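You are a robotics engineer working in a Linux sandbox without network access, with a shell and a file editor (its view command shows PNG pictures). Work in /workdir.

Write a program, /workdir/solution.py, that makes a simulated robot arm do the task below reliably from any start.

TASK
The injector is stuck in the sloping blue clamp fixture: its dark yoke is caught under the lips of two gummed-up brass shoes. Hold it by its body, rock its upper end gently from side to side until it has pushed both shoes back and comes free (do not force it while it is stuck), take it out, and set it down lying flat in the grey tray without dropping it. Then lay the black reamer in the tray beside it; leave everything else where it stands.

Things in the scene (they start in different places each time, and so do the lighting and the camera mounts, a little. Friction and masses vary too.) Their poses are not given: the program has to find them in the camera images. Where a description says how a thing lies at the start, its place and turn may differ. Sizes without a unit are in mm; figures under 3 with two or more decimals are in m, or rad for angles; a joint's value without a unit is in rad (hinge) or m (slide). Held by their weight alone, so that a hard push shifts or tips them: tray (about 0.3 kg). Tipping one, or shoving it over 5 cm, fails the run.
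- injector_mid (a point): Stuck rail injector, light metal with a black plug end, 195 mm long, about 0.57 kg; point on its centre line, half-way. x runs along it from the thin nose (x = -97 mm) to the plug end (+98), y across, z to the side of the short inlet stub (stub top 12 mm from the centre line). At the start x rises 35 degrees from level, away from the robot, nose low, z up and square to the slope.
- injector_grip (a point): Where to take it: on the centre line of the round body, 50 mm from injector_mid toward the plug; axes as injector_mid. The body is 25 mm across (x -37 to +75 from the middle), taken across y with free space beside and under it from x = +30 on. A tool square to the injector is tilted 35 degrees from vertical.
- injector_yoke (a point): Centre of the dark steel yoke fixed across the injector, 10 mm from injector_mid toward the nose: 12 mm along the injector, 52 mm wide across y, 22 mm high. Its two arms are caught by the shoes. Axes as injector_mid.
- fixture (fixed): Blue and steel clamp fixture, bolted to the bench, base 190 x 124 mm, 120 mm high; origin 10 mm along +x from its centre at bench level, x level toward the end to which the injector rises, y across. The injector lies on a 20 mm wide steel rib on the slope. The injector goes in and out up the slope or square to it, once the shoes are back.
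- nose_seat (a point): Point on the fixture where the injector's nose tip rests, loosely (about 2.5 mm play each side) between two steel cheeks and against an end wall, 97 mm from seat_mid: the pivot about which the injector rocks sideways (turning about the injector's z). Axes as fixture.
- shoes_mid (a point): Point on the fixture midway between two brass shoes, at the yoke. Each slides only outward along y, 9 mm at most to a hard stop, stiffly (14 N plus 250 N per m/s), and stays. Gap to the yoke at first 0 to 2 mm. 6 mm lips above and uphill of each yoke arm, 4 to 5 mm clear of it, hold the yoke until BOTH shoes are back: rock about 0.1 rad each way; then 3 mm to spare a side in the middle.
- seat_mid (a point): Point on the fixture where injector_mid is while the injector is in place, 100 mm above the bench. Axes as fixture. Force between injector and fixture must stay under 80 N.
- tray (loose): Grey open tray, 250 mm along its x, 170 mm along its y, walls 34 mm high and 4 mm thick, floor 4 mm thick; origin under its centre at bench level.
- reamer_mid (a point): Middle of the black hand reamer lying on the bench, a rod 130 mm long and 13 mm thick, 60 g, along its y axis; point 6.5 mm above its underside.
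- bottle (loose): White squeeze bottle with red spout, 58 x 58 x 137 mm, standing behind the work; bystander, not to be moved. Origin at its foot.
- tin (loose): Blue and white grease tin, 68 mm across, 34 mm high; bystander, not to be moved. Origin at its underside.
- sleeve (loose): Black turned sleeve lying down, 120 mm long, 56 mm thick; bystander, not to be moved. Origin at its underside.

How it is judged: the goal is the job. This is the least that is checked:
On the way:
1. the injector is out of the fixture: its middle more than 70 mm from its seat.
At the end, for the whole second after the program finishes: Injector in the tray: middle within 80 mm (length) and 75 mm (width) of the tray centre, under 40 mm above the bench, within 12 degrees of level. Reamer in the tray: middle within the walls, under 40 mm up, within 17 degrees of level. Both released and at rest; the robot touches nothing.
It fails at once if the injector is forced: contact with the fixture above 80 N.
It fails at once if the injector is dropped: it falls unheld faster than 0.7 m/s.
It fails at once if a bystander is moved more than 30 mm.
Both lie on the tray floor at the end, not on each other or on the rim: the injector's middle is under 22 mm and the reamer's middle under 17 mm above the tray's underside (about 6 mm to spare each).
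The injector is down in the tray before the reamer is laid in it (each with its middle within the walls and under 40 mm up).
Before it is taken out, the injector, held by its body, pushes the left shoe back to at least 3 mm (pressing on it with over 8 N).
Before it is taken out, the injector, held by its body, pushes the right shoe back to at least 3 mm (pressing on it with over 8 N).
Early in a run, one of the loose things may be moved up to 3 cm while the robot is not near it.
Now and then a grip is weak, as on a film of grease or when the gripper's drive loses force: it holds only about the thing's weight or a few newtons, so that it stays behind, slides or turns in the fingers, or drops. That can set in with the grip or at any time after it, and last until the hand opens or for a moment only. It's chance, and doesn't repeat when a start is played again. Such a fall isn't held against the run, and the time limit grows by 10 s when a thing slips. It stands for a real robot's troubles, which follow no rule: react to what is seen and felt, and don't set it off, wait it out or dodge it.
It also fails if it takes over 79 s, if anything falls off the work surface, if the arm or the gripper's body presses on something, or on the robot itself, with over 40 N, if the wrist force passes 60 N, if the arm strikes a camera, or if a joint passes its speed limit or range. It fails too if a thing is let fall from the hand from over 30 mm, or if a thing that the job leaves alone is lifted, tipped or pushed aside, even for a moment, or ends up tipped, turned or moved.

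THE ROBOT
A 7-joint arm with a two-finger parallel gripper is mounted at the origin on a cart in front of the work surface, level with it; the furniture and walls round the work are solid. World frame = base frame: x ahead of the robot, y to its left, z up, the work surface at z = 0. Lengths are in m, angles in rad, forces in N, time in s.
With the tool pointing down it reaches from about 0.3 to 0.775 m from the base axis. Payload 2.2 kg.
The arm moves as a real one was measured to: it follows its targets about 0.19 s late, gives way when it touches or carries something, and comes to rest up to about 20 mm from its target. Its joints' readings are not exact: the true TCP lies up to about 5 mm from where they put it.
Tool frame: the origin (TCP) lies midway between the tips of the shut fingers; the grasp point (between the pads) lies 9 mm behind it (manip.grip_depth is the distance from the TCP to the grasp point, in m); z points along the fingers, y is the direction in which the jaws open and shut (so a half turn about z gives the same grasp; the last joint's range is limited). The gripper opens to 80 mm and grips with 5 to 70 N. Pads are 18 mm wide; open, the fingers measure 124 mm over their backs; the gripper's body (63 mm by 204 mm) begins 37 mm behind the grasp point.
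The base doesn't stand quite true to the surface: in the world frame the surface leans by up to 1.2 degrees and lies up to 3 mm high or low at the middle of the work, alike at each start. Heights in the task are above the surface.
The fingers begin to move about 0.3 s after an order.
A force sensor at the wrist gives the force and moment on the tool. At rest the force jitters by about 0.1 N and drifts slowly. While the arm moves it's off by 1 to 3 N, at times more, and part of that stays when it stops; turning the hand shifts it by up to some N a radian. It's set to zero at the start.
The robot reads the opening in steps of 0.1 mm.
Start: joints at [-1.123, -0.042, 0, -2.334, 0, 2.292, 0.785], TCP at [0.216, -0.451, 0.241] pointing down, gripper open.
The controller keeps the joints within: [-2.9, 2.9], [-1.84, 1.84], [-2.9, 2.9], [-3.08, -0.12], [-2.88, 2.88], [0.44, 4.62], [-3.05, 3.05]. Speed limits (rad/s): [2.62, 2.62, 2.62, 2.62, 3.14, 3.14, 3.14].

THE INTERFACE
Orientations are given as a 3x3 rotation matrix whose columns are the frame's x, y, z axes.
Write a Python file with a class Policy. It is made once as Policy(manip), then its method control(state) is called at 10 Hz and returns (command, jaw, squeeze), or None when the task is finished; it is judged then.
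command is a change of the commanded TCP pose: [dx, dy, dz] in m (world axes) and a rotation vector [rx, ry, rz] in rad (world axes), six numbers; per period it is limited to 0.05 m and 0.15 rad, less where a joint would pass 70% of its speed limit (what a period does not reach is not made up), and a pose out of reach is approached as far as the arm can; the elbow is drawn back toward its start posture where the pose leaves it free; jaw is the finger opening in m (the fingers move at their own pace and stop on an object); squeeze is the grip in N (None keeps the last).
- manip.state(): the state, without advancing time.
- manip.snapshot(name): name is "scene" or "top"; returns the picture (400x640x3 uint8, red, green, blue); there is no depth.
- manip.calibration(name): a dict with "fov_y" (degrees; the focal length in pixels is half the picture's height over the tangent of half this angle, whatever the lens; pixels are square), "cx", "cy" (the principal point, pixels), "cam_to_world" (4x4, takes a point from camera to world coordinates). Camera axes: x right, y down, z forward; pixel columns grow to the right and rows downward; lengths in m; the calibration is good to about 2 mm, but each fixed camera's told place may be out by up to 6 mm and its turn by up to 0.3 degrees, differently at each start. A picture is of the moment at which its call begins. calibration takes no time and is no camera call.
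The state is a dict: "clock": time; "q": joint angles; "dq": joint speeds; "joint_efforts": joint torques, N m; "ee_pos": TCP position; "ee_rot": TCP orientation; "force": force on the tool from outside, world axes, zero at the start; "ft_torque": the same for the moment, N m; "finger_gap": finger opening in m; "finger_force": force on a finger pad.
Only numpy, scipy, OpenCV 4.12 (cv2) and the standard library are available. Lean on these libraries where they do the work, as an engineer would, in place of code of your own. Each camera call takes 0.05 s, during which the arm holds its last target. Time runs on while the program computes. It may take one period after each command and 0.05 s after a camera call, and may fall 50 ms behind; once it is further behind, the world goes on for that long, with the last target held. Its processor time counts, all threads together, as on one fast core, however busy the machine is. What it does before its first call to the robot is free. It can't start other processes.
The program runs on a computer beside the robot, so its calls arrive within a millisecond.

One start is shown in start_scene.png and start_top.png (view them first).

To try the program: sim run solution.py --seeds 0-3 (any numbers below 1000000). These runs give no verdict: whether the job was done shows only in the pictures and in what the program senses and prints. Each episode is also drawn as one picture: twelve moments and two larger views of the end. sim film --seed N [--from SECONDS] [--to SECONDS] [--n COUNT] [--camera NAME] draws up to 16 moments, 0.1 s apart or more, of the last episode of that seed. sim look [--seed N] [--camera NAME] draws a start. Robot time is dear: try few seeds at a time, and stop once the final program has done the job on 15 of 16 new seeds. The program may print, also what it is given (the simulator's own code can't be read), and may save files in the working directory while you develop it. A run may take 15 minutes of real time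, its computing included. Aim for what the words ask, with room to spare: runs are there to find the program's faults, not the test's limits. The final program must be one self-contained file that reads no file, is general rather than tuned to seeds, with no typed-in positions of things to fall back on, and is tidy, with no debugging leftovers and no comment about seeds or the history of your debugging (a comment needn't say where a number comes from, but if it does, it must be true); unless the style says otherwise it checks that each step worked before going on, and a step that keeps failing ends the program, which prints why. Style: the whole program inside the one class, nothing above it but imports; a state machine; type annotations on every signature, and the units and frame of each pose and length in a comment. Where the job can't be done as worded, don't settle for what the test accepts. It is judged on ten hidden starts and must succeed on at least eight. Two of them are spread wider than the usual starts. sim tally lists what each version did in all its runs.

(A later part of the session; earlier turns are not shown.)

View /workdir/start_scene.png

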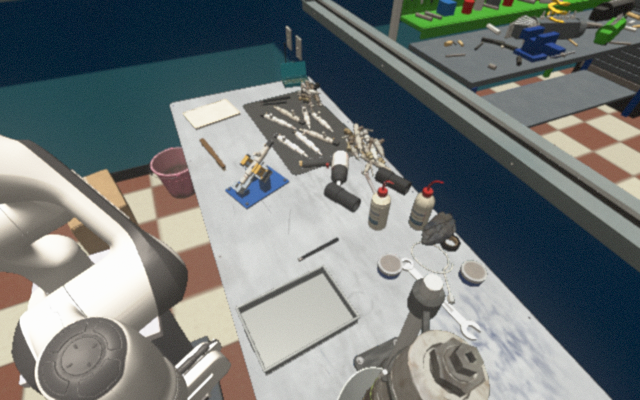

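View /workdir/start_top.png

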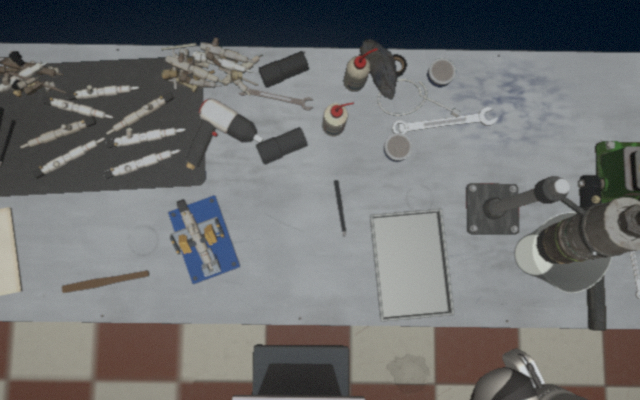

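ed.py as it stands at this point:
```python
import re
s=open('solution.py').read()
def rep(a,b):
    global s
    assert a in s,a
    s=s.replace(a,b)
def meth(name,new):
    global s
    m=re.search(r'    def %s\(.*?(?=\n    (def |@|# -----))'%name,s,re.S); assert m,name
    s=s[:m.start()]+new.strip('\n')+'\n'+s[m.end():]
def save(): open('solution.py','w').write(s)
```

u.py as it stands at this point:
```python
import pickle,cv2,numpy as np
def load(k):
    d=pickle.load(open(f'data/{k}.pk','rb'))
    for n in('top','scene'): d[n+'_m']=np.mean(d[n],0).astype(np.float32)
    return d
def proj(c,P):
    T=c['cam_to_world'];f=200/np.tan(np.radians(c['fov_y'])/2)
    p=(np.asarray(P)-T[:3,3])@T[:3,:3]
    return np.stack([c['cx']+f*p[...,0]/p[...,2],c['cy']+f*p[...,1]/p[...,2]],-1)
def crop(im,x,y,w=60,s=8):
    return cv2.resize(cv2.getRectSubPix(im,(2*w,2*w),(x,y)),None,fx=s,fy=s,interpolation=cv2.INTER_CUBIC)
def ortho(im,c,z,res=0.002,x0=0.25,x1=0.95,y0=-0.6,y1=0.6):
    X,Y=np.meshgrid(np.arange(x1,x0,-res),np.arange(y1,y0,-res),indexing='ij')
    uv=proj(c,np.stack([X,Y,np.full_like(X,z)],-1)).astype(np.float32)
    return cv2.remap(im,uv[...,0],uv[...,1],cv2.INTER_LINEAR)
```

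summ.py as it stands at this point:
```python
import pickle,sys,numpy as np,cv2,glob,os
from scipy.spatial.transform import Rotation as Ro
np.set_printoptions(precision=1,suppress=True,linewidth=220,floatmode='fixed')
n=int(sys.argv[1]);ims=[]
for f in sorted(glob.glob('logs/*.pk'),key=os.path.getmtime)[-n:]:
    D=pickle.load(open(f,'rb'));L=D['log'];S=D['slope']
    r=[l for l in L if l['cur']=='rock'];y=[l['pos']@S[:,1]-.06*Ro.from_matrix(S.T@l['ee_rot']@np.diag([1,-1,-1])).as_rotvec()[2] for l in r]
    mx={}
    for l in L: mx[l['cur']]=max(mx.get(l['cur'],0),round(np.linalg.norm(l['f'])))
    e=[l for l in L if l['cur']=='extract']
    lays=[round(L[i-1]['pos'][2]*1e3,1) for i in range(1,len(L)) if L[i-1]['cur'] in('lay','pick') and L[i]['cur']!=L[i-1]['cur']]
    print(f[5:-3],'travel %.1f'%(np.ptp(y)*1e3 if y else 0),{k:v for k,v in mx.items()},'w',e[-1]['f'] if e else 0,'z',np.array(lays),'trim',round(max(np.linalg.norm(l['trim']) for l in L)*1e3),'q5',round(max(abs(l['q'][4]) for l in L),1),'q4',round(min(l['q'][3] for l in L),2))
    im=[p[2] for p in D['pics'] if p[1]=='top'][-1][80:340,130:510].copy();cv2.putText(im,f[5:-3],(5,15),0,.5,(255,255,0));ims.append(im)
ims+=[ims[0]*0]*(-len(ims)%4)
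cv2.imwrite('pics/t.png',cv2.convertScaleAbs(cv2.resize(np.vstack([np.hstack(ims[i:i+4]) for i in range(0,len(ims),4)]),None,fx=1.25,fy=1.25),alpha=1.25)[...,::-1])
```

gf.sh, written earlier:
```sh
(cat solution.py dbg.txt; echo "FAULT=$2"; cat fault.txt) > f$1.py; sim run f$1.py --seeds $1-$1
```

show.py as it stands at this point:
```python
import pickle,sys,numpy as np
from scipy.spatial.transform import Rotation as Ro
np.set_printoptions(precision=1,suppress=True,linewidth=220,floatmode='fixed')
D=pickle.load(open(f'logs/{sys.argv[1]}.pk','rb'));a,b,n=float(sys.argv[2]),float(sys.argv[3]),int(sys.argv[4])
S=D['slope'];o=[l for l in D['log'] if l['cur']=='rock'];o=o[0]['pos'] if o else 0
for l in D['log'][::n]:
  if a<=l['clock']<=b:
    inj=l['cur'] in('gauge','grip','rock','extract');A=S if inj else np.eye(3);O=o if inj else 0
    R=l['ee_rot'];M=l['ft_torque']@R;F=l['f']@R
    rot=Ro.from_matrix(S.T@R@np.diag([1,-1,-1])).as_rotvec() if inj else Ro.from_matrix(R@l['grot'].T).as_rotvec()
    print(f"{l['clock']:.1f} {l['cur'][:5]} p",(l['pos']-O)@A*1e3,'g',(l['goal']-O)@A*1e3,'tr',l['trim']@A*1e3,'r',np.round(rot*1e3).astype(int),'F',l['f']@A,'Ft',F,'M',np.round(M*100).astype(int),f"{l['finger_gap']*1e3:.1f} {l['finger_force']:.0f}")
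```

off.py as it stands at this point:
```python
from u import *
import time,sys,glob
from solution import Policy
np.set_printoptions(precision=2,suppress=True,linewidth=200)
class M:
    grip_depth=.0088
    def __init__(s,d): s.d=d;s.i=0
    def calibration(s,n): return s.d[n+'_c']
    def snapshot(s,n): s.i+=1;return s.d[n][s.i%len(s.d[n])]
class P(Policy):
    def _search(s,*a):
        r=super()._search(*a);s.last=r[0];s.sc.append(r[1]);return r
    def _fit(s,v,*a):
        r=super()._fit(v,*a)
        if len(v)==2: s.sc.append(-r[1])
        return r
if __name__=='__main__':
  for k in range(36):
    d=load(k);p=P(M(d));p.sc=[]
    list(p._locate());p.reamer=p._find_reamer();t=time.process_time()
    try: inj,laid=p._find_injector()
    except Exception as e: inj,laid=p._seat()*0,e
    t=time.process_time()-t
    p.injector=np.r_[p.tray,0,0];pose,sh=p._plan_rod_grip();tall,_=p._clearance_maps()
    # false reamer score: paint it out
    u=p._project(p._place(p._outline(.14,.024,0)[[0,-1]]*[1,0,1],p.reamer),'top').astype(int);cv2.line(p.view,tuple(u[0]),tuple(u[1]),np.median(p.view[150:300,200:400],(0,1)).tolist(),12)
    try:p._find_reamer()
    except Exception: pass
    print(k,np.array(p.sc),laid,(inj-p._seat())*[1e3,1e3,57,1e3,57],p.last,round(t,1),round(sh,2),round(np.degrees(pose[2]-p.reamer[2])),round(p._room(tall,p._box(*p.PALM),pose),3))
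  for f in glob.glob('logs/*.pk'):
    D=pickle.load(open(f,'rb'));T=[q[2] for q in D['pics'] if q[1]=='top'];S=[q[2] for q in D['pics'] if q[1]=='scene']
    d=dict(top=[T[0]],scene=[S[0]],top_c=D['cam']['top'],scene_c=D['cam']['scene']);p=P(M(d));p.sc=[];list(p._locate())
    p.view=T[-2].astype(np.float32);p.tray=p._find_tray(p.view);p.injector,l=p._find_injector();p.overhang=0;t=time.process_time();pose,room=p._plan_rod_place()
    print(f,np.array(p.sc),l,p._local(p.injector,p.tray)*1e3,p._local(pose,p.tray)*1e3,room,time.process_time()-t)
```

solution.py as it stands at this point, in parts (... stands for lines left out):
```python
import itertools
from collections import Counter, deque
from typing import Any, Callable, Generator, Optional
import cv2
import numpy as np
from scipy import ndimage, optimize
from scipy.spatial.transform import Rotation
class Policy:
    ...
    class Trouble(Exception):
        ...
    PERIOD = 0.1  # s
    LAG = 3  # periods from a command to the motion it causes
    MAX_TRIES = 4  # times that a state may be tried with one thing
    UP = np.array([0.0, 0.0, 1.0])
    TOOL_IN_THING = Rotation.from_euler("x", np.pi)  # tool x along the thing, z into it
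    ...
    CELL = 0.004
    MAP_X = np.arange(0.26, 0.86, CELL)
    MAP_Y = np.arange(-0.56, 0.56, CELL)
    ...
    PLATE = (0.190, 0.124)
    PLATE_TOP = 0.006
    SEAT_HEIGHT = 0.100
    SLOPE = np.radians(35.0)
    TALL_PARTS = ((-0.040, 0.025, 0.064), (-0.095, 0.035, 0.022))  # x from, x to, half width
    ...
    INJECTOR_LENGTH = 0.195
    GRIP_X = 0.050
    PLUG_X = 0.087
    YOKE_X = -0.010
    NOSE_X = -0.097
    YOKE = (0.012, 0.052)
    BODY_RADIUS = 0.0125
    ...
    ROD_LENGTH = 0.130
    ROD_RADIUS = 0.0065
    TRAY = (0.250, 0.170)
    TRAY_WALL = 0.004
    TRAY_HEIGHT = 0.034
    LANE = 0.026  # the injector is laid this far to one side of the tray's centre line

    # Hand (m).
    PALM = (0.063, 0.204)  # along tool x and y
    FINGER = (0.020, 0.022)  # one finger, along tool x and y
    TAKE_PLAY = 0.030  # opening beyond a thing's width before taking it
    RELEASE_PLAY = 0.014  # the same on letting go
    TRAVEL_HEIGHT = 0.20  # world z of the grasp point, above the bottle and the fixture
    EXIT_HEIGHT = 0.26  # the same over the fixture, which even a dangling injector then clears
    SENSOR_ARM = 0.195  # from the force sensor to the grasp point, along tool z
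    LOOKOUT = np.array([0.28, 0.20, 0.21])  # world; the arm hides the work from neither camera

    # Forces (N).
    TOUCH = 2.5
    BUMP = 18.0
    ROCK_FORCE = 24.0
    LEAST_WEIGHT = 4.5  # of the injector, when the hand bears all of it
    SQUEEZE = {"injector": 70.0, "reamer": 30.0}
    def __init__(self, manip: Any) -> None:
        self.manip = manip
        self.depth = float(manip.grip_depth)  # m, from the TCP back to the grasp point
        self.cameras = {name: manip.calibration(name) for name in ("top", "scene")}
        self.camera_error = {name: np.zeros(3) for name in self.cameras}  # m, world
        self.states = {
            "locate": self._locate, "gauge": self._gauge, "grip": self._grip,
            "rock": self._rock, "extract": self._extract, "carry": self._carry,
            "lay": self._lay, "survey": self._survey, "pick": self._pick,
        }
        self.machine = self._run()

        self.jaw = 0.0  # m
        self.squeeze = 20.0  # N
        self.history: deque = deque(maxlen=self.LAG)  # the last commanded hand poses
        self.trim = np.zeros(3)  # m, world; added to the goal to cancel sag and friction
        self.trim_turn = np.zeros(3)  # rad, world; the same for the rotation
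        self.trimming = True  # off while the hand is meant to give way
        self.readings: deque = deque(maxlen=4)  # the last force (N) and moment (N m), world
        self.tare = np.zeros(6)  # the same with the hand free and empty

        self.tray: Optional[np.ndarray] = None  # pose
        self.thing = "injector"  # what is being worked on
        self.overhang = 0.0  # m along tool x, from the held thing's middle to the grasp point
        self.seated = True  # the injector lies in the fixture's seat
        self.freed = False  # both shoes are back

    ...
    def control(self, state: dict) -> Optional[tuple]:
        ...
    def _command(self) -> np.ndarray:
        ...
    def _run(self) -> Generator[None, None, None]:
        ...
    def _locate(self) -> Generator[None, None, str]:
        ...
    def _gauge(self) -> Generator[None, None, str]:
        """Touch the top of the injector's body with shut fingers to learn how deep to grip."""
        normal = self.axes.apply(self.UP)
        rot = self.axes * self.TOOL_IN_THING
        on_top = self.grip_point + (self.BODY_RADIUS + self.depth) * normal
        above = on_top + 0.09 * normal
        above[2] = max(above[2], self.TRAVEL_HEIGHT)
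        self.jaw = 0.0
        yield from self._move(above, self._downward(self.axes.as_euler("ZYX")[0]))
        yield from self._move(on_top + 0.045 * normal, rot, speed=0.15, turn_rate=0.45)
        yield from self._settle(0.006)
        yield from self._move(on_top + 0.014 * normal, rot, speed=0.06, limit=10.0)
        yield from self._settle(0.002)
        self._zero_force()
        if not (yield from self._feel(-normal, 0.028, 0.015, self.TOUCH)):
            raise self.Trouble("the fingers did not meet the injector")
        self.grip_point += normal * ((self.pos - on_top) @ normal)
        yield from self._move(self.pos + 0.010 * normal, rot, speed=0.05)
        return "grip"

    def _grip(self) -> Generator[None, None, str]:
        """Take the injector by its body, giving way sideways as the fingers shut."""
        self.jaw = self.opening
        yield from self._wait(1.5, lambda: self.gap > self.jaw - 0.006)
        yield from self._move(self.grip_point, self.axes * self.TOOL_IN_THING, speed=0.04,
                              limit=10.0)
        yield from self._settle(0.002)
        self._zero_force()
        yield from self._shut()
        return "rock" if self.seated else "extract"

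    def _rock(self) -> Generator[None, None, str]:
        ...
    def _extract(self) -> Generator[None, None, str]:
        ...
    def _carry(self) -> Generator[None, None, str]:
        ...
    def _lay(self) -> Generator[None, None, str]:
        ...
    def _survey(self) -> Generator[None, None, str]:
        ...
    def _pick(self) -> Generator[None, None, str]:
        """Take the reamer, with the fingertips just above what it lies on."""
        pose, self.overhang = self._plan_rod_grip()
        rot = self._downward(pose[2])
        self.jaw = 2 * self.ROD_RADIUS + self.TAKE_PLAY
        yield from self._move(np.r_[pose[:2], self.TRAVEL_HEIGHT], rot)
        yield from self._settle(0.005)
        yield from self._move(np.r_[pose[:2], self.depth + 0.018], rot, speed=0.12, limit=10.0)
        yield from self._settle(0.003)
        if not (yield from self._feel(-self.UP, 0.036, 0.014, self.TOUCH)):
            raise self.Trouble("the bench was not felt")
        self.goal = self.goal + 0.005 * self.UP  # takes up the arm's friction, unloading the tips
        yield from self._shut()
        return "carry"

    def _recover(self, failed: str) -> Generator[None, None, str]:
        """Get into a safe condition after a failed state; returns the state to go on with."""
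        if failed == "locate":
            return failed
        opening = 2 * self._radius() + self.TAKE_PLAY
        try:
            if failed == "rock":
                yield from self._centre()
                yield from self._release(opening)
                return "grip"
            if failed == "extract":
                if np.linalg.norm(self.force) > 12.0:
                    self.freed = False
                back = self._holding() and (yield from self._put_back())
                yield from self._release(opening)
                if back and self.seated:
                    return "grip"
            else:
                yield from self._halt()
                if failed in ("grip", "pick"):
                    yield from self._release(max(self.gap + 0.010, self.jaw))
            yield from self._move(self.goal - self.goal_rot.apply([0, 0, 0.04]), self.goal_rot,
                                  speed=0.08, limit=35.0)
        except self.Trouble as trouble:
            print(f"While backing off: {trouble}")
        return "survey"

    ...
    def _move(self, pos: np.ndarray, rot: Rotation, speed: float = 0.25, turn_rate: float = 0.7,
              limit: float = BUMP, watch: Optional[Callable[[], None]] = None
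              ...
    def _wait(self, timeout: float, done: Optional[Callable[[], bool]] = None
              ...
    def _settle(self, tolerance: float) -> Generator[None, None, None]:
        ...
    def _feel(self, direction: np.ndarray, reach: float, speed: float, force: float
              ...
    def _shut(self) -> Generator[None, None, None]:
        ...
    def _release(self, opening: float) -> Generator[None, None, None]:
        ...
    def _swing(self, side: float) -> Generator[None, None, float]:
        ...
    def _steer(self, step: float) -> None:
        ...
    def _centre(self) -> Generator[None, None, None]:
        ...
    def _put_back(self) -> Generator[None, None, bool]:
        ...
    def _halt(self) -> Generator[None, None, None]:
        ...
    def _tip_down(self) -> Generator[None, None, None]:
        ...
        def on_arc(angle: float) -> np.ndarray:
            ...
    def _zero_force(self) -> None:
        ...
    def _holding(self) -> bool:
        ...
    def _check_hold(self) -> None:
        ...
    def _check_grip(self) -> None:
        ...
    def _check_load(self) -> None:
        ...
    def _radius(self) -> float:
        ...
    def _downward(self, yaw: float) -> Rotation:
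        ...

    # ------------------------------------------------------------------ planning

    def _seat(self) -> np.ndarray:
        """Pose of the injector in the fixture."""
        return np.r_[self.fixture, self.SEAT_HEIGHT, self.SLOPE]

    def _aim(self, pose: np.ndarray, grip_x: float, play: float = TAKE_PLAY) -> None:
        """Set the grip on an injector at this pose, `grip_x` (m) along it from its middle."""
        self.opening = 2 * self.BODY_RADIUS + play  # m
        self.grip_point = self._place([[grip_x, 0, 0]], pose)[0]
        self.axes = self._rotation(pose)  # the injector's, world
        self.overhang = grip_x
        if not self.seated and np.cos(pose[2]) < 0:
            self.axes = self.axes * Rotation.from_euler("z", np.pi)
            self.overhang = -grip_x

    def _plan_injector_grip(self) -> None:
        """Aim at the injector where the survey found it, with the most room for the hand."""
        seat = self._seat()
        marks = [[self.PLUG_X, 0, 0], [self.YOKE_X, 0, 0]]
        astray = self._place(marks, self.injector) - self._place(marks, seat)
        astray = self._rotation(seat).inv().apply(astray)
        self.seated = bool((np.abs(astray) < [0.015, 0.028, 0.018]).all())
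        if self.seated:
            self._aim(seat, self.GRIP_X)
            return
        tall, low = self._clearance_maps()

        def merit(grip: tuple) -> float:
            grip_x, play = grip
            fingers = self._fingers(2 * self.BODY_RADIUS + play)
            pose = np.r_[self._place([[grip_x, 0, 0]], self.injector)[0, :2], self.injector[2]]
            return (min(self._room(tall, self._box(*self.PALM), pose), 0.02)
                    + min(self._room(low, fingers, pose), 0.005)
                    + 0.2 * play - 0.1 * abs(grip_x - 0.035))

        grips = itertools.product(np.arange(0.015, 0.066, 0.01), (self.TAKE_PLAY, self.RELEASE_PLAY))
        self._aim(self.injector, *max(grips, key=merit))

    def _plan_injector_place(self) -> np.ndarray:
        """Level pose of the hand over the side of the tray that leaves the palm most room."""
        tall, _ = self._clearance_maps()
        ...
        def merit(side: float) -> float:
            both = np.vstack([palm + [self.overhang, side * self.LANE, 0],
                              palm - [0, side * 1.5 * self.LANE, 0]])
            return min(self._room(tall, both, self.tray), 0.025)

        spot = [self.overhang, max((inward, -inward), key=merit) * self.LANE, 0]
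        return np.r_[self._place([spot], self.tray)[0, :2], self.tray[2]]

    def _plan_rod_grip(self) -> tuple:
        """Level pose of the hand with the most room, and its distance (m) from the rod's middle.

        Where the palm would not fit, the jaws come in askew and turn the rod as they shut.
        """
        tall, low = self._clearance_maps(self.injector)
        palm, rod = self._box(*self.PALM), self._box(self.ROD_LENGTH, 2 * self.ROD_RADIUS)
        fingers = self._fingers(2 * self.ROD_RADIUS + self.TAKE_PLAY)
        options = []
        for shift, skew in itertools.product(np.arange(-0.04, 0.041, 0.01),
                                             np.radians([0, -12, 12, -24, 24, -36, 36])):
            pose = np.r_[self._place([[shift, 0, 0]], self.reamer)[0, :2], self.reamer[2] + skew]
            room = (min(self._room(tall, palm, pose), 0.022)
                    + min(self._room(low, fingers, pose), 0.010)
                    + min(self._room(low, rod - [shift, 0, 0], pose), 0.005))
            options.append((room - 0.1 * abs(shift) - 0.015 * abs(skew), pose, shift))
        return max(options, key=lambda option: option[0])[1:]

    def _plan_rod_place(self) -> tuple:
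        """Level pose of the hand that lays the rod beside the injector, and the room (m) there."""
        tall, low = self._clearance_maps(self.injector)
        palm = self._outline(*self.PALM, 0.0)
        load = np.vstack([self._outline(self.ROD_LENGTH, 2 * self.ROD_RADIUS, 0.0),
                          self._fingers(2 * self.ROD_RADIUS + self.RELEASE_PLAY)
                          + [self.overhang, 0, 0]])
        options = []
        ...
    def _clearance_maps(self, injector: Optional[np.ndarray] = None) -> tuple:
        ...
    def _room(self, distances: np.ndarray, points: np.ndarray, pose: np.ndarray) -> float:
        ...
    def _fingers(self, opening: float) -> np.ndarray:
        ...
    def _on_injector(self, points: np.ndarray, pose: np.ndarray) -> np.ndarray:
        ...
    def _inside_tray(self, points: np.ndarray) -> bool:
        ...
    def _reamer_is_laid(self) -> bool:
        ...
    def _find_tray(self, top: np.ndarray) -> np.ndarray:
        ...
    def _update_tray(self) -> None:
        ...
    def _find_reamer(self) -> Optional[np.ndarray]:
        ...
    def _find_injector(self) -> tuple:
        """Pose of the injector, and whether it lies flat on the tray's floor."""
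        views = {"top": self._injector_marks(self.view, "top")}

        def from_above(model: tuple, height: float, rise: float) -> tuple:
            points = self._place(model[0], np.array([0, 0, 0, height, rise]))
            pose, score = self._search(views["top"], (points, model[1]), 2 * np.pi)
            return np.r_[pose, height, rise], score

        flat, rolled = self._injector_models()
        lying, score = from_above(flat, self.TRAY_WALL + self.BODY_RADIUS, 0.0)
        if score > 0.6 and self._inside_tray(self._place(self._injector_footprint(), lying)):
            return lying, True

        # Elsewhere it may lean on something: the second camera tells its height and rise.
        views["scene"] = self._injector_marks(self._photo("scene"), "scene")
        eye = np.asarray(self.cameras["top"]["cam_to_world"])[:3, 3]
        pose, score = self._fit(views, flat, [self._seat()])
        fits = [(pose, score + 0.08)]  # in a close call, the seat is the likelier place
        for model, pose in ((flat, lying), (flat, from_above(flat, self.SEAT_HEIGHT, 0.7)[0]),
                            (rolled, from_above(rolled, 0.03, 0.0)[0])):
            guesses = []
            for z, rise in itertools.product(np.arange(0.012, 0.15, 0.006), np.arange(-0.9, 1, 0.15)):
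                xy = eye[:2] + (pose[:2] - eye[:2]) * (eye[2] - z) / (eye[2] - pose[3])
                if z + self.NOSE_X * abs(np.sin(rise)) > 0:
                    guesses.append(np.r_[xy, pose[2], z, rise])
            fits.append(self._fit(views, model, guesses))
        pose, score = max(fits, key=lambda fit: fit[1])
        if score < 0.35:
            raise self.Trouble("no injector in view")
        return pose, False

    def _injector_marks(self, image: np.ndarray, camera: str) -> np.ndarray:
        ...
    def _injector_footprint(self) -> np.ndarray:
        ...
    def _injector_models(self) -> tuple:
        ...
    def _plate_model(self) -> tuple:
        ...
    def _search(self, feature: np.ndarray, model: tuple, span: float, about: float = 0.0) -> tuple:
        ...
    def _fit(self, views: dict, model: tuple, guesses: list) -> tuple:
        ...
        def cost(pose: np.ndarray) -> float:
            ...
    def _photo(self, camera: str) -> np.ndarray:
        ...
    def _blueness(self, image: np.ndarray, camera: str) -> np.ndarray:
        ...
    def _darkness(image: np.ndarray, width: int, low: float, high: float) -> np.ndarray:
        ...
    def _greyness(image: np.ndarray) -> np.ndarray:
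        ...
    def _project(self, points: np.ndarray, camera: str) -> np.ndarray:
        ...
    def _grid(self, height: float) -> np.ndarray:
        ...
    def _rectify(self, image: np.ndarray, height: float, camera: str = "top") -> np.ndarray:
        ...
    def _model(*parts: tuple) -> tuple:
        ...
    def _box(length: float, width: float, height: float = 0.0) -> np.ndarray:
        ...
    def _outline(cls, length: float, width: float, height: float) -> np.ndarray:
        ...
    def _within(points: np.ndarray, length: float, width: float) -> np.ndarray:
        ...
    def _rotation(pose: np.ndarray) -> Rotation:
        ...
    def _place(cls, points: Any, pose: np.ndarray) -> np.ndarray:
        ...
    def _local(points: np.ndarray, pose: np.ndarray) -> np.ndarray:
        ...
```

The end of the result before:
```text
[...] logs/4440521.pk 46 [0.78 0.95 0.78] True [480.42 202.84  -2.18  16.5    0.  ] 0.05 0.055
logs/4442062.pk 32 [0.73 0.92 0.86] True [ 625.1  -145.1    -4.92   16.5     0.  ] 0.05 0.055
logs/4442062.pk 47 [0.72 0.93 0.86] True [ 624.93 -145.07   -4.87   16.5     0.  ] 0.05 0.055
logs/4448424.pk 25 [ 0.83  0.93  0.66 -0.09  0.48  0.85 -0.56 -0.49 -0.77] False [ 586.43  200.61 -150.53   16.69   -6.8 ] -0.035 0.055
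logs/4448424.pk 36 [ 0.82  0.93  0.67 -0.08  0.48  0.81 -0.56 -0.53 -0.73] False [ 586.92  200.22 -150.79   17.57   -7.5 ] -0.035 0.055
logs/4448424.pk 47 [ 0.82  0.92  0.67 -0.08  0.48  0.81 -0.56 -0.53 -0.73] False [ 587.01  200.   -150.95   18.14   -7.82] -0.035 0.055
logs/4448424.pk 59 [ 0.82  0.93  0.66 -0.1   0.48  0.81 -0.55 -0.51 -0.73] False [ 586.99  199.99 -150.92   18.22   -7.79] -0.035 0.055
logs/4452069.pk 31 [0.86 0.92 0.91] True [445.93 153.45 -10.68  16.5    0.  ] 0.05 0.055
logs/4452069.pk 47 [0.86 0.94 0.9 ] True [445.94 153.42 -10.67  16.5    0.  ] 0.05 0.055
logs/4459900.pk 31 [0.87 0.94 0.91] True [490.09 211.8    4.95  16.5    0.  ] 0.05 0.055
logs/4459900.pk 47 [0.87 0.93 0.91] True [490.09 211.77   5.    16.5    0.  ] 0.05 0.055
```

```bash
cd /workdir; python3 - <<'E'
from ed import *
rep('''        if score > 0.6 and self._inside_tray(self._place(self._injector_footprint(), lying)):
            return lying, True
''','''        in_tray = self._inside_tray(self._place(self._injector_footprint(), lying))
        if in_tray and score > 0.7:
            return lying, True
''')
rep('''        pose, score = self._fit(views, flat, [self._seat()])
        fits = [(pose, score + 0.08)]  # in a close call, the seat is the likelier place
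''','''        pose, score = self._fit(views, flat, [self._seat()])
        fits = [(pose, score + (0.08 if score > 0.4 else 0.0))]  # the seat wins a close call
''')
rep('''        pose, score = max(fits, key=lambda fit: fit[1])
        if score < 0.35:
            raise self.Trouble("no injector in view")
        return pose, False
''','''        pose, score = best = max(fits, key=lambda fit: fit[1])
        if in_tray and best is fits[1]:
            return lying, True
        if score < 0.35:
            raise self.Trouble("no injector in view")
        return pose, False
''')
save()
E
for s in $(seq 12 35); do sim look --seed $s --camera top >/dev/null; done; python3 - <<'E'
from u import *
for s in range(12,36):
    im=cv2.imread(f'pics/look_{s}.png')[...,::-1].astype(np.float32)
    im=cv2.resize(im,(640,400))
    print(s,min(range(12,36),key=lambda k:np.abs(load(k)['top_m']-im).mean()),end='; ')
E
sh gf.sh 7 "('extract','injector',0,5,99)"; sh gf.sh 8 "('carry','injector',1.8,5,99)"; sh gf.sh 11 "('carry','injector',1.0,5,0.7)"
```

```text
12 30; 13 34; 14 23; 15 31; 16 22; 17 18; 18 24; 19 15; 20 29; 21 12; 22 13; 23 25; 24 28; 25 33; 26 26; seed 7: ran (52.95 s, 0.75 s of it while the program computed)
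  peaks (forces smoothed over 0.04 s; joint_speed as a share of its limit): {'wrist_N': 23.6, 'joint_speed': 0.7}
  printed:
    tag 4448424
    19.4 s, extract: the grip gave way
    The injector and the reamer lie in the tray.
    locate@0.0 <476,-124,8:0.55> <482,256,10:0.85> [ 516.2 -118.2  128.7] gauge@0.1 [ 518.3 -117.9  125.5] grip@8.1 rock@12.1 [ 518.7 -120.7  125.5] extract@19.2 <483,254,10:0.85> grip@20.8 rock@22.8 [ 518.7 -120.7  125.5] extract@23.2 <483,254,10:0.85> carry@25.5 lay@28.8 survey@33.9 <483,254,10:0.85> <524,97,-30:0.93> <481,226,8:0.91> INJ[481. 226.   8.  16.   0.]True pick@36.3 carry@42.5 lay@45.0 survey@49.0 <483,254,10:0.85> <504,287,9:0.92> <481,226,9:0.91> INJ[481. 226.   9.  16.   0.]True
seed 7 drawn, picture: /workdir/pics/film_49_7.png
1 run
seed 8: ran (56.98 s, 0.88 s of it while the program computed)
  peaks (forces smoothed over 0.04 s; joint_speed as a share of its limit): {'wrist_N': 23.67, 'joint_speed': 0.71}
  printed:
    tag 4192776
    The injector and the reamer lie in the tray.
    locate@0.0 <457,201,1:0.50> <469,-211,-4:0.83> [500.5 200.1 128.7] gauge@0.1 [501.5 200.2 127.2] grip@9.1 rock@12.1 [501.4 204.7 127.2] extract@19.4 <486,-201,-4:0.83> carry@21.8 lay@25.2 survey@33.9 <486,-201,-4:0.83> <533,12,79:0.92> <478,-179,-2:0.91> INJ[ 478. -179.   -2.   16.    0.]True pick@37.0 carry@44.1 lay@47.6 survey@51.9 <486,-202,-4:0.83> <506,-239,-3:0.91> <479,-180,-2:0.91> INJ[ 479. -180.   -2.   16.    0.]True
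seed 8 drawn, picture: /workdir/pics/film_50_8.png
1 run
seed 11: ran (54.22 s, 3.02 s of it while the program computed)
  peaks (forces smoothed over 0.04 s; joint_speed as a share of its limit): {'wrist_N': 22.63, 'joint_speed': 0.58}
  printed:
    tag 4216141
    10.9 s, grip: the hand met 18 N on its way
    23.8 s, grip: the hand is blocked
    36.3 s, grip: the hand met 12 N on its way
    48.8 s, grip: the hand met 14 N on its way
    Giving up at 'gauge' with the injector: the hand met 14 N on its way.
    locate@0.0 <468,181,-28:0.53> <570,-246,-11:0.65> [504.4 159.7 128.7] gauge@0.1 [507.2 158.3 124.2] grip@9.2 survey@12.3 <575,-267,-11:0.65> <541,1,45:0.93> <467,197,-24:0.62> <473,180,-31:0.66> <539,161,147:0.70> INJ[465. 181. -28. 106.  31.]False gauge@14.2 [507.6 158.  123.6] grip@21.7 survey@25.1 <575,-267,-11:0.65> <541,1,45:0.93> <467,196,-24:0.63> <473,179,-31:0.66> <539,160,147:0.71> INJ[465. 181. -28. 106.  31.]False gauge@27.0 [507.6 158.  123.5] grip@34.6 survey@37.7 <575,-267,-11:0.65> <541,1,45:0.93> <467,197,-25:0.63> <473,179,-31:0.66> <538,160,146:0.69> INJ[465. 180. -28. 106.  31.]False gauge@39.6 [507.6 158.  123.6] grip@47.1 survey@50.2 <575,-267,-11:0.65> <541,1,45:0.93> <466,197,-25:0.62> <473,179,-31:0.65> <538,159,146:0.70> INJ[465. 180. -28. 106.  32.]False
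seed 11 drawn, picture: /workdir/pics/film_51_11.png
1 run
[ WARN:0@7.094] global loadsave.cpp:275 findDecoder imread_('pics/look_27.png'): can't open/read file: check file path/integrity
Traceback (most recent call last):
  File "<stdin>", line 3, in <module>
TypeError: 'NoneType' object is not subscriptable
```

```bash
cd /workdir; sed -i "s/o=o\[0\]\['pos'\] if o else 0/o=o[0]['pos'] if o else np.r_[D['fixture'][:2],.1]+S[:,0]*.05/" show.py; python3 show.py 4216141 6.8 11.6 2 | cut -c1-190; python3 show.py 4216141 22.4 24 2 | cut -c1-190; sim film --seed 11 --from 8.6 --to 11 --n 4;sim film --seed 11 --from 8.6 --to 11 --n 4 --camera top; sim look --seed 27; python3 -c "
import pickle
print([l['q'].round(2) for l in pickle.load(open('logs/4216141.pk','rb'))['log'][30:110:10]])"
```

View /workdir/pics/film_51_11.png

```text
6.8 gauge p [ 0.3  1.9 32.9] g [ 0.0  0.0 35.3] tr [0.8 3.8 2.5] r [-4 -1  1] F [-0.3 -0.0 -0.0] Ft [-0.3  0.0  0.0] M [  3 -91   1] 0.5 0
7.0 gauge p [ 0.3  2.1 32.8] g [ 0.0  0.0 35.3] tr [0.7 2.9 3.6] r [-2 -1  1] F [-0.2  0.3  0.1] Ft [-0.2 -0.3 -0.1] M [  5 -92   0] 0.5 0
7.2 gauge p [ 0.4  2.1 32.8] g [ 0.0  0.0 32.3] tr [0.5 1.9 4.7] r [-1 -1  1] F [-0.0  0.1  0.1] Ft [-0.0 -0.1 -0.1] M [  4 -91   2] 0.5 0
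7.4 gauge p [ 0.9  1.7 32.4] g [ 0.0  0.0 29.3] tr [0.1 1.2 5.4] r [-1 -1  1] F [-0.4  0.2  0.1] Ft [-0.4 -0.2 -0.1] M [  4 -91   1] 0.5 0
7.6 gauge p [ 2.0  0.8 31.7] g [ 0.0 -0.0 26.3] tr [-0.8  0.8  4.9] r [ 0 -3  0] F [-0.0 -0.2  0.1] Ft [-0.0  0.2 -0.1] M [  3 -91   2] 0.5 0
7.8 gauge p [ 3.0 -0.1 31.0] g [ 0.0 -0.0 23.3] tr [-2.2  0.9  3.4] r [ 2 -7 -1] F [0.2 0.1 0.3] Ft [ 0.2 -0.1 -0.3] M [  4 -90   1] 0.5 0
8.0 gauge p [ 1.8 -1.3 28.6] g [ 0.0 -0.0 20.3] tr [-2.9  1.5  1.7] r [ 2 -7 -1] F [0.2 0.2 0.6] Ft [ 0.2 -0.2 -0.6] M [  3 -90   1] 0.5 0
8.2 gauge p [-1.4 -3.2 24.5] g [ 0.0 -0.0 17.3] tr [-2.2  3.0  0.5] r [ 0 -2 -1] F [ 0.2  0.2 -0.2] Ft [ 0.2 -0.2  0.2] M [  4 -91   1] 0.5 0
8.4 gauge p [-3.0 -4.1 20.9] g [ 0.0 -0.0 14.3] tr [-0.8  4.9 -0.4] r [-2  2  0] F [-0.1 -0.2 -0.0] Ft [-0.1  0.2  0.0] M [  3 -92   2] 0.5 0
8.6 gauge p [-1.5 -2.5 17.5] g [ 0.0 -0.0 11.3] tr [-0.2  5.9 -1.1] r [-1  1  0] F [-0.1 -0.4 -0.1] Ft [-0.1  0.4  0.1] M [  5 -89   0] 0.5 0
8.8 gauge p [-0.9 -0.3 15.8] g [-0.3 -0.5 19.3] tr [-0.2  5.9 -1.1] r [3 0 0] F [-0.0 -1.3  3.5] Ft [-0.0  1.3 -3.5] M [-19 -94  -1] 0.5 2
9.0 gauge p [-1.1  0.1 16.1] g [-0.8 -1.3 24.9] tr [ 0.2  5.8 -0.8] r [ 3 -1  2] F [ 0.3 -0.0 -0.2] Ft [0.3 0.0 0.2] M [  2 -91   0] 0.5 0
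9.2 grip p [-2.4  1.6 17.0] g [-0.9 -1.4 25.9] tr [1.0 4.6 1.8] r [ 5 -1  5] F [ 0.5 -0.3 -0.0] Ft [0.5 0.3 0.0] M [  4 -92   1] 0.5 0
9.4 grip p [-1.9  3.2 18.9] g [-0.9 -1.4 25.9] tr [1.5 2.4 5.0] r [ 7 -2  0] F [-0.1  0.4 -0.2] Ft [-0.1 -0.4  0.2] M [  2 -92   1] 0.5 0
9.6 grip p [ 0.7  4.3 21.5] g [-0.9 -1.4 25.9] tr [ 0.7 -0.1  6.8] r [10 -4 -8] F [0.0 0.3 0.1] Ft [ 0.0 -0.3 -0.1] M [  2 -90   1] 6.7 0
9.8 grip p [ 1.2  3.3 23.4] g [-0.9 -1.4 25.9] tr [-0.3 -2.2  7.8] r [ 10  -4 -13] F [ 0.1 -0.2  0.1] Ft [ 0.1  0.2 -0.1] M [  2 -90   1] 26.1 0
10.0 grip p [-0.2  1.0 24.7] g [-0.9 -1.4 25.9] tr [-0.5 -3.2  8.3] r [  8  -3 -14] F [-0.1  0.3 -0.0] Ft [-0.1 -0.3  0.0] M [  1 -91   2] 46.1 0
10.2 grip p [-0.9 -0.6 25.7] g [-0.8 -1.2 21.3] tr [-0.5 -3.5  8.3] r [  6  -1 -11] F [ 0.1 -0.1 -0.1] Ft [0.1 0.1 0.1] M [  1 -90   0] 54.8 0
10.4 grip p [-0.5 -1.7 25.3] g [-0.5 -0.7 10.2] tr [-0.7 -3.3  8.1] r [ 4 -1 -9] F [0.2 0.2 0.0] Ft [ 0.2 -0.2 -0.0] M [  3 -92   1] 54.9 0
10.6 grip p [ 0.6 -4.9 22.7] g [-0.1 -0.2 -0.8] tr [-1.3 -1.5  4.9] r [ -2   0 -13] F [0.5 0.1 0.2] Ft [ 0.5 -0.1 -0.2] M [  4 -89   2] 55.1 0
10.8 grip p [-1.3 -9.3 13.7] g [-0.0 -0.0 -5.4] tr [-0.7  2.8  0.5] r [-11   2   4] F [-0.4 -0.2  0.3] Ft [-0.4  0.3 -0.3] M [  2 -91   0] 55.1 0
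11.0 grip p [-1.0 -7.3  8.7] g [-1.1 -7.4  9.3] tr [-0.7  2.8  0.5] r [-6  3 15] F [-1.0 -9.5 16.7] Ft [ -1.1   9.6 -16.6] M [-161 -124   -7] 54.9 8
11.2 grip p [-1.1 -7.5  9.3] g [-1.1 -7.4  9.3] tr [-0.7  2.8  0.5] r [-5  2 15] F [-0.3 -4.1  6.2] Ft [-0.4  4.1 -6.2] M [ -70 -103   -2] 54.9 3
11.4 grip p [-1.0 -7.5  9.3] g [-1.1 -7.4  9.3] tr [-0.7  2.8  0.5] r [-6  2 15] F [-0.3 -4.3  6.1] Ft [-0.4  4.3 -6.1] M [ -72 -105   -3] 54.9 3
11.6 grip p [-0.9 -7.6  9.3] g [-1.1 -7.4  9.3] tr [-0.7  2.8  0.5] r [-6  1 16] F [ 0.3  0.4 -0.1] Ft [ 0.3 -0.4  0.1] M [  9 -88   1] 61.1 0
22.5 grip p [ 0.5  3.3 23.4] g [-0.4 -0.1 25.0] tr [-0.9 -2.6  8.6] r [ 14   1 -14] F [-0.1 -0.1 -0.4] Ft [-0.1  0.2  0.4] M [  1 -91   2] 46.1 0
22.7 grip p [-0.6  1.7 24.5] g [-0.4 -0.1 20.5] tr [-0.8 -3.4  8.8] r [ 13   4 -11] F [-0.2 -0.3 -0.3] Ft [-0.2  0.3  0.3] M [  0 -91   1] 54.8 0
22.9 grip p [-1.2  1.1 24.7] g [-0.2 -0.1  9.4] tr [-0.4 -3.9  8.4] r [13  5 -8] F [ 0.2 -0.0  0.0] Ft [ 0.2  0.0 -0.0] M [  1 -91   1] 54.9 0
23.1 grip p [-1.9 -0.1 23.3] g [-0.1 -0.0 -1.7] tr [ 0.3 -3.9  4.5] r [10  6 -8] F [ 0.0  0.6 -0.0] Ft [ 0.0 -0.6  0.1] M [  5 -90   1] 55.1 0
23.3 grip p [-3.1 -6.4 14.0] g [ 0.0  0.0 -6.3] tr [ 1.3 -1.4  1.3] r [-5  7  7] F [-0.1  0.4  0.6] Ft [-0.1 -0.4 -0.6] M [  3 -91   1] 55.1 0
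23.5 grip p [-2.6 -6.5  8.6] g [ 0.0  0.0 -6.3] tr [ 2.3  1.3 -4.7] r [-7  3 17] F [-2.1 -6.0 14.8] Ft [ -2.2   6.0 -14.7] M [ -92 -138   -5] 54.9 7
23.7 grip p [-2.7 -6.5  8.5] g [ 0.0  0.0 -6.3] tr [  3.6   4.4 -11.5] r [-5  0 15] F [-2.7 -6.4 15.7] Ft [ -2.8   6.5 -15.6] M [ -99 -153   -6] 54.9 7
23.9 grip p [-2.8 -6.4  8.2] g [-2.7 -6.5  8.3] tr [  3.6   4.4 -11.5] r [-3 -2 11] F [-3.4 -9.4 20.6] Ft [ -3.5   9.4 -20.6] M [-147 -168   -7] 54.9 10
picture: /workdir/pics/part_2_11.png
picture: /workdir/pics/part_3_11.png
picture: /workdir/pics/look_27.png
[array([-0.17, -0.06,  0.57, -2.43,  0.05,  2.37,  1.62]), array([-0.03,  0.02,  0.42, -2.49, -0.87,  2.64,  2.41]), array([ 0.12,  0.05,  0.28, -2.49, -1.24,  2.64,  2.75]), array([ 0.21,  0.15,  0.16, -2.44, -1.34,  2.65,  2.83]), array([ 0.28,  0.15,  0.08, -2.44, -1.34,  2.67,  2.83]), array([ 0.32,  0.17,  0.02, -2.44, -1.38,  2.7 ,  2.87]), array([ 0.36,  0.19, -0.01, -2.42, -1.38,  2.7 ,  2.87]), array([ 0.38,  0.16, -0.03, -2.44, -1.36,  2.7 ,  2.86])]
```

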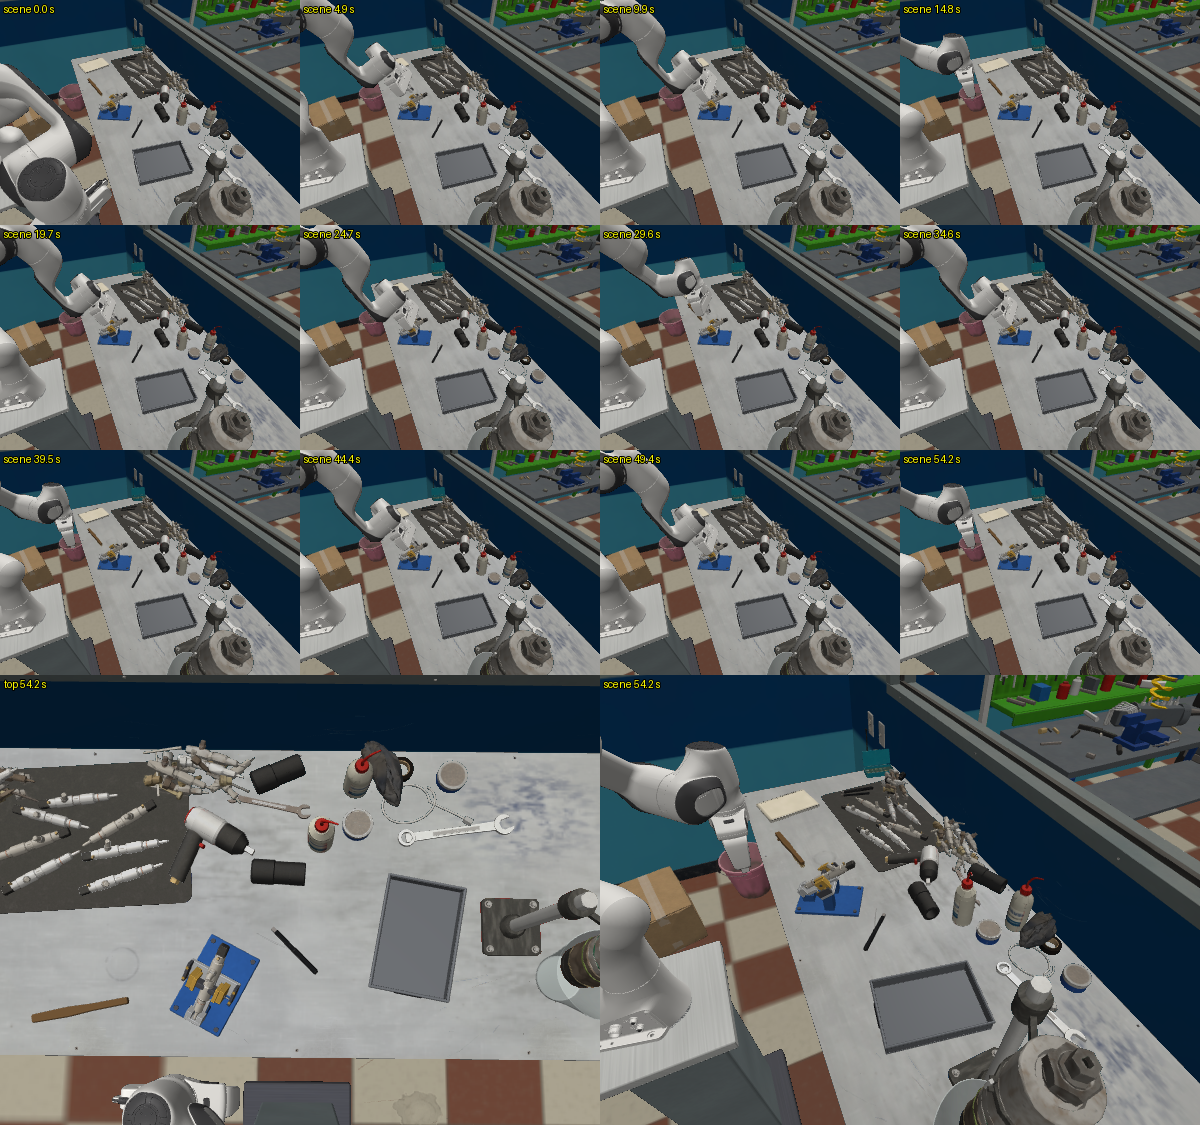

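```bash
cd /workdir; python3 - <<'E'
from ed import *
rep('''    TAKE_PLAY = 0.030  # opening beyond a thing's width before taking it
    RELEASE_PLAY = 0.014  # the same on letting go
''','''    PLAYS = (0.052, 0.032, 0.016)  # openings beyond a thing's width for taking it, best first
    RELEASE_PLAY = 0.014  # the same for letting go
    PROBE_GAP = 0.010  # the fingertips, this far apart, are a broad, flat probe
''')
rep("play: float = TAKE_PLAY","play: float = PLAYS[0]")
rep("(self.TAKE_PLAY, self.RELEASE_PLAY))","self.PLAYS)")
rep("+ 0.2 * play - 0.1","+ 0.2 * min(play, 0.04) - 0.1")
rep('''with shut fingers to learn''','''with the fingertips to learn''')
rep('''        self.jaw = 0.0
        yield from self._move(above''','''        self.jaw = self.PROBE_GAP
        yield from self._move(above''')
rep("self.gap > self.jaw - 0.006)","self.gap > self.jaw - 0.016)")
rep("speed=0.04,\n","speed=0.03,\n")
rep('''        opening = 2 * self._radius() + self.TAKE_PLAY
''','')
rep("yield from self._release(opening)","yield from self._release(self.opening)")
rep("self._release(max(self.gap + 0.010, self.jaw))","self._release(self.opening)")
rep("pose, self.overhang = self._plan_rod_grip()","pose, self.overhang, self.opening = self._plan_rod_grip()")
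rep("self.jaw = 2 * self.ROD_RADIUS + self.TAKE_PLAY","self.jaw = self.opening")
meth('_plan_rod_grip','''
    def _plan_rod_grip(self) -> tuple:
        """Level hand pose with most room, its distance (m) from the rod's middle, and the opening.

        Where the palm would not fit, the jaws come in askew and turn the rod as they shut.
        """
        tall, low = self._clearance_maps(self.injector)
        palm, rod = self._box(*self.PALM), self._box(self.ROD_LENGTH, 2 * self.ROD_RADIUS)
        options = []
        for shift, skew in itertools.product(np.arange(-0.04, 0.041, 0.01),
                                             np.radians([0, -12, 12, -24, 24, -36, 36])):
            pose = np.r_[self._place([[shift, 0, 0]], self.reamer)[0, :2], self.reamer[2] + skew]
            merit = (min(self._room(tall, palm, pose), 0.022)
                     + min(self._room(low, rod - [shift, 0, 0], pose), 0.005)
                     - 0.1 * abs(shift) - 0.015 * abs(skew))
            for play in self.PLAYS:
                opening = 2 * self.ROD_RADIUS + play
                room = min(self._room(low, self._fingers(opening), pose), 0.008)
                options.append((merit + room + 0.3 * min(play, 0.04), pose, shift, opening))
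        return max(options, key=lambda option: option[0])[1:]
''')
save()
import pickle,glob,numpy as np
for f in glob.glob('logs/*.pk'):
    D=pickle.load(open(f,'rb'));q=np.array([l['q'] for l in D['log']]);x=D['fixture']
    print(f,round(np.degrees(np.arctan2(x[1],x[0])-x[2])),q.min(0).round(1),q.max(0).round(2))
E
sed -i 's/pose,sh=p._plan_rod_grip()/pose,sh,op=p._plan_rod_grip()/' off.py
sh gf.sh 11 "('carry','injector',1.0,5,0.7)"; python3 summ.py 1;python3 -c "
import pickle,numpy as np
q=np.array([l['q'] for l in pickle.load(open('logs/4216141.pk','rb'))['log']]);print(q.max(0))"
for s in $(seq 27 35); do sim look --seed $s --camera top; done; ls pics
```

```text
logs/4216141.pk 48 [-1.1 -0.5 -0.3 -2.9 -1.4  2.3  0.8] [ 0.79  0.24  0.59 -2.33  0.23  2.73  2.89]
logs/4328053.pk -18 [-1.1 -0.5 -0.1 -2.9 -0.1  2.3 -0.2] [ 0.51  0.68  0.69 -1.91  0.58  3.35  1.36]
logs/4440521.pk -18 [-1.1 -0.4 -0.4 -2.9 -0.   2.3 -1.4] [ 0.56  0.64  0.36 -2.07  2.07  3.07  1.38]
logs/4298798.pk 36 [-1.1 -0.4 -0.2 -2.9 -1.8  2.3  0.2] [ 0.51  0.68  0.56 -1.98  0.2   2.96  3.05]
logs/4452069.pk -41 [-1.1 -0.5 -0.1 -2.9 -0.1  2.3 -1.4] [ 0.53  0.64  0.36 -2.07  1.53  2.96  1.77]
logs/4442062.pk 1 [-1.1 -0.4 -0.8 -2.9 -0.1  2.2 -1. ] [ 1.17  0.9   0.22 -1.54  2.09  3.25  1.13]
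logs/4268281.pk 39 [-1.1 -0.4 -0.6 -2.9 -1.3  2.2  0.2] [ 0.62  0.84  0.5  -1.64  0.1   3.09  2.87]
logs/4188961.pk 35 [-1.1 -0.4 -0.4 -2.9 -1.6  2.3  0.2] [ 0.55  0.78  0.52 -1.77  0.13  3.06  2.98]
logs/4459900.pk -29 [-1.1 -0.4 -0.3 -2.9 -0.1  2.3 -1.6] [ 0.56  0.66  0.23 -2.03  2.02  3.02  1.36]
logs/4192776.pk 23 [-1.1 -0.5 -0.2 -2.9 -2.1  2.3 -0.6] [ 0.28  0.61  0.55 -2.12  0.3   2.99  3.05]
logs/4448424.pk -23 [-1.1 -0.4 -0.3 -2.9 -0.1  2.3 -1.6] [ 0.58  0.65  0.3  -2.03  2.14  2.99  1.5 ]
logs/4157518.pk -43 [-1.1 -0.4 -0.3 -2.9 -0.1  2.3 -1.5] [ 0.56  0.54  0.3  -2.2   1.68  3.08  1.38]
seed 11: ran (57.48 s, 0.78 s of it while the program computed)
  peaks (forces smoothed over 0.04 s; joint_speed as a share of its limit): {'wrist_N': 24.24, 'joint_speed': 0.52}
  printed:
    tag 4216141
    The injector and the reamer lie in the tray.
    locate@0.0 <468,181,-28:0.53> <570,-246,-11:0.65> [504.4 159.7 128.7] gauge@0.1 [507.2 158.3 124.3] grip@9.2 rock@12.7 [509.5 162.7 124.3] extract@19.7 <578,-263,-11:0.65> carry@22.1 lay@25.9 survey@34.9 <578,-263,-11:0.65> <544,5,45:0.93> <565,-284,-10:0.81> INJ[ 565. -284.  -10.   16.    0.]True pick@38.6 carry@45.4 lay@48.2 survey@52.3 <578,-263,-11:0.65> <610,-230,-11:0.94> <565,-284,-10:0.81> INJ[ 565. -284.  -10.   16.    0.]True
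seed 11 drawn, picture: /workdir/pics/film_52_11.png
1 run
4216141 travel 21.5 {'locate': 0, 'gauge': 5, 'grip': 2, 'rock': 24, 'extract': 7, 'carry': 8, 'lay': 6, 'survey': 4, 'pick': 8} w [-0.8  0.3 -5.2] z [32.3 10.2 14.4] trim 17 q5 1.6 q4 -2.85
[ 0.53351773  0.84035527  0.59076213 -1.59957066  0.23974333  2.82728024
  3.04804341]
picture: /workdir/pics/look_28.png
picture: /workdir/pics/look_29.png
picture: /workdir/pics/look_30.png
picture: /workdir/pics/look_31.png
picture: /workdir/pics/look_32.png
picture: /workdir/pics/look_33.png
picture: /workdir/pics/look_34.png
picture: /workdir/pics/look_35.png
picture: /workdir/pics/look_36.png
film_13_2.png
film_38_0.png
film_44_1.png
film_44_2.png
film_44_3.png
film_44_4.png
film_44_5.png
film_44_6.png
film_45_7.png
film_46_8.png
film_47_9.png
film_48_10.png
film_49_7.png
film_50_8.png
film_51_11.png
film_52_11.png
look_1.png
look_10.png
look_11.png
look_12.png
look_13.png
look_14.png
look_15.png
look_16.png
look_17.png
look_18.png
look_19.png
look_2.png
look_20.png
look_21.png
look_22.png
look_23.png
look_24.png
look_25.png
look_26.png
look_27.png
look_28.png
look_29.png
look_3.png
look_30.png
look_31.png
look_32.png
look_33.png
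look_34.png
look_35.png
look_36.png
look_4.png
look_5.png
look_6.png
look_7.png
look_8.png
look_9.png
part_0_8.png
part_1_7.png
part_2_11.png
part_3_11.png
s.png
t.png
z.png
z2.png
```

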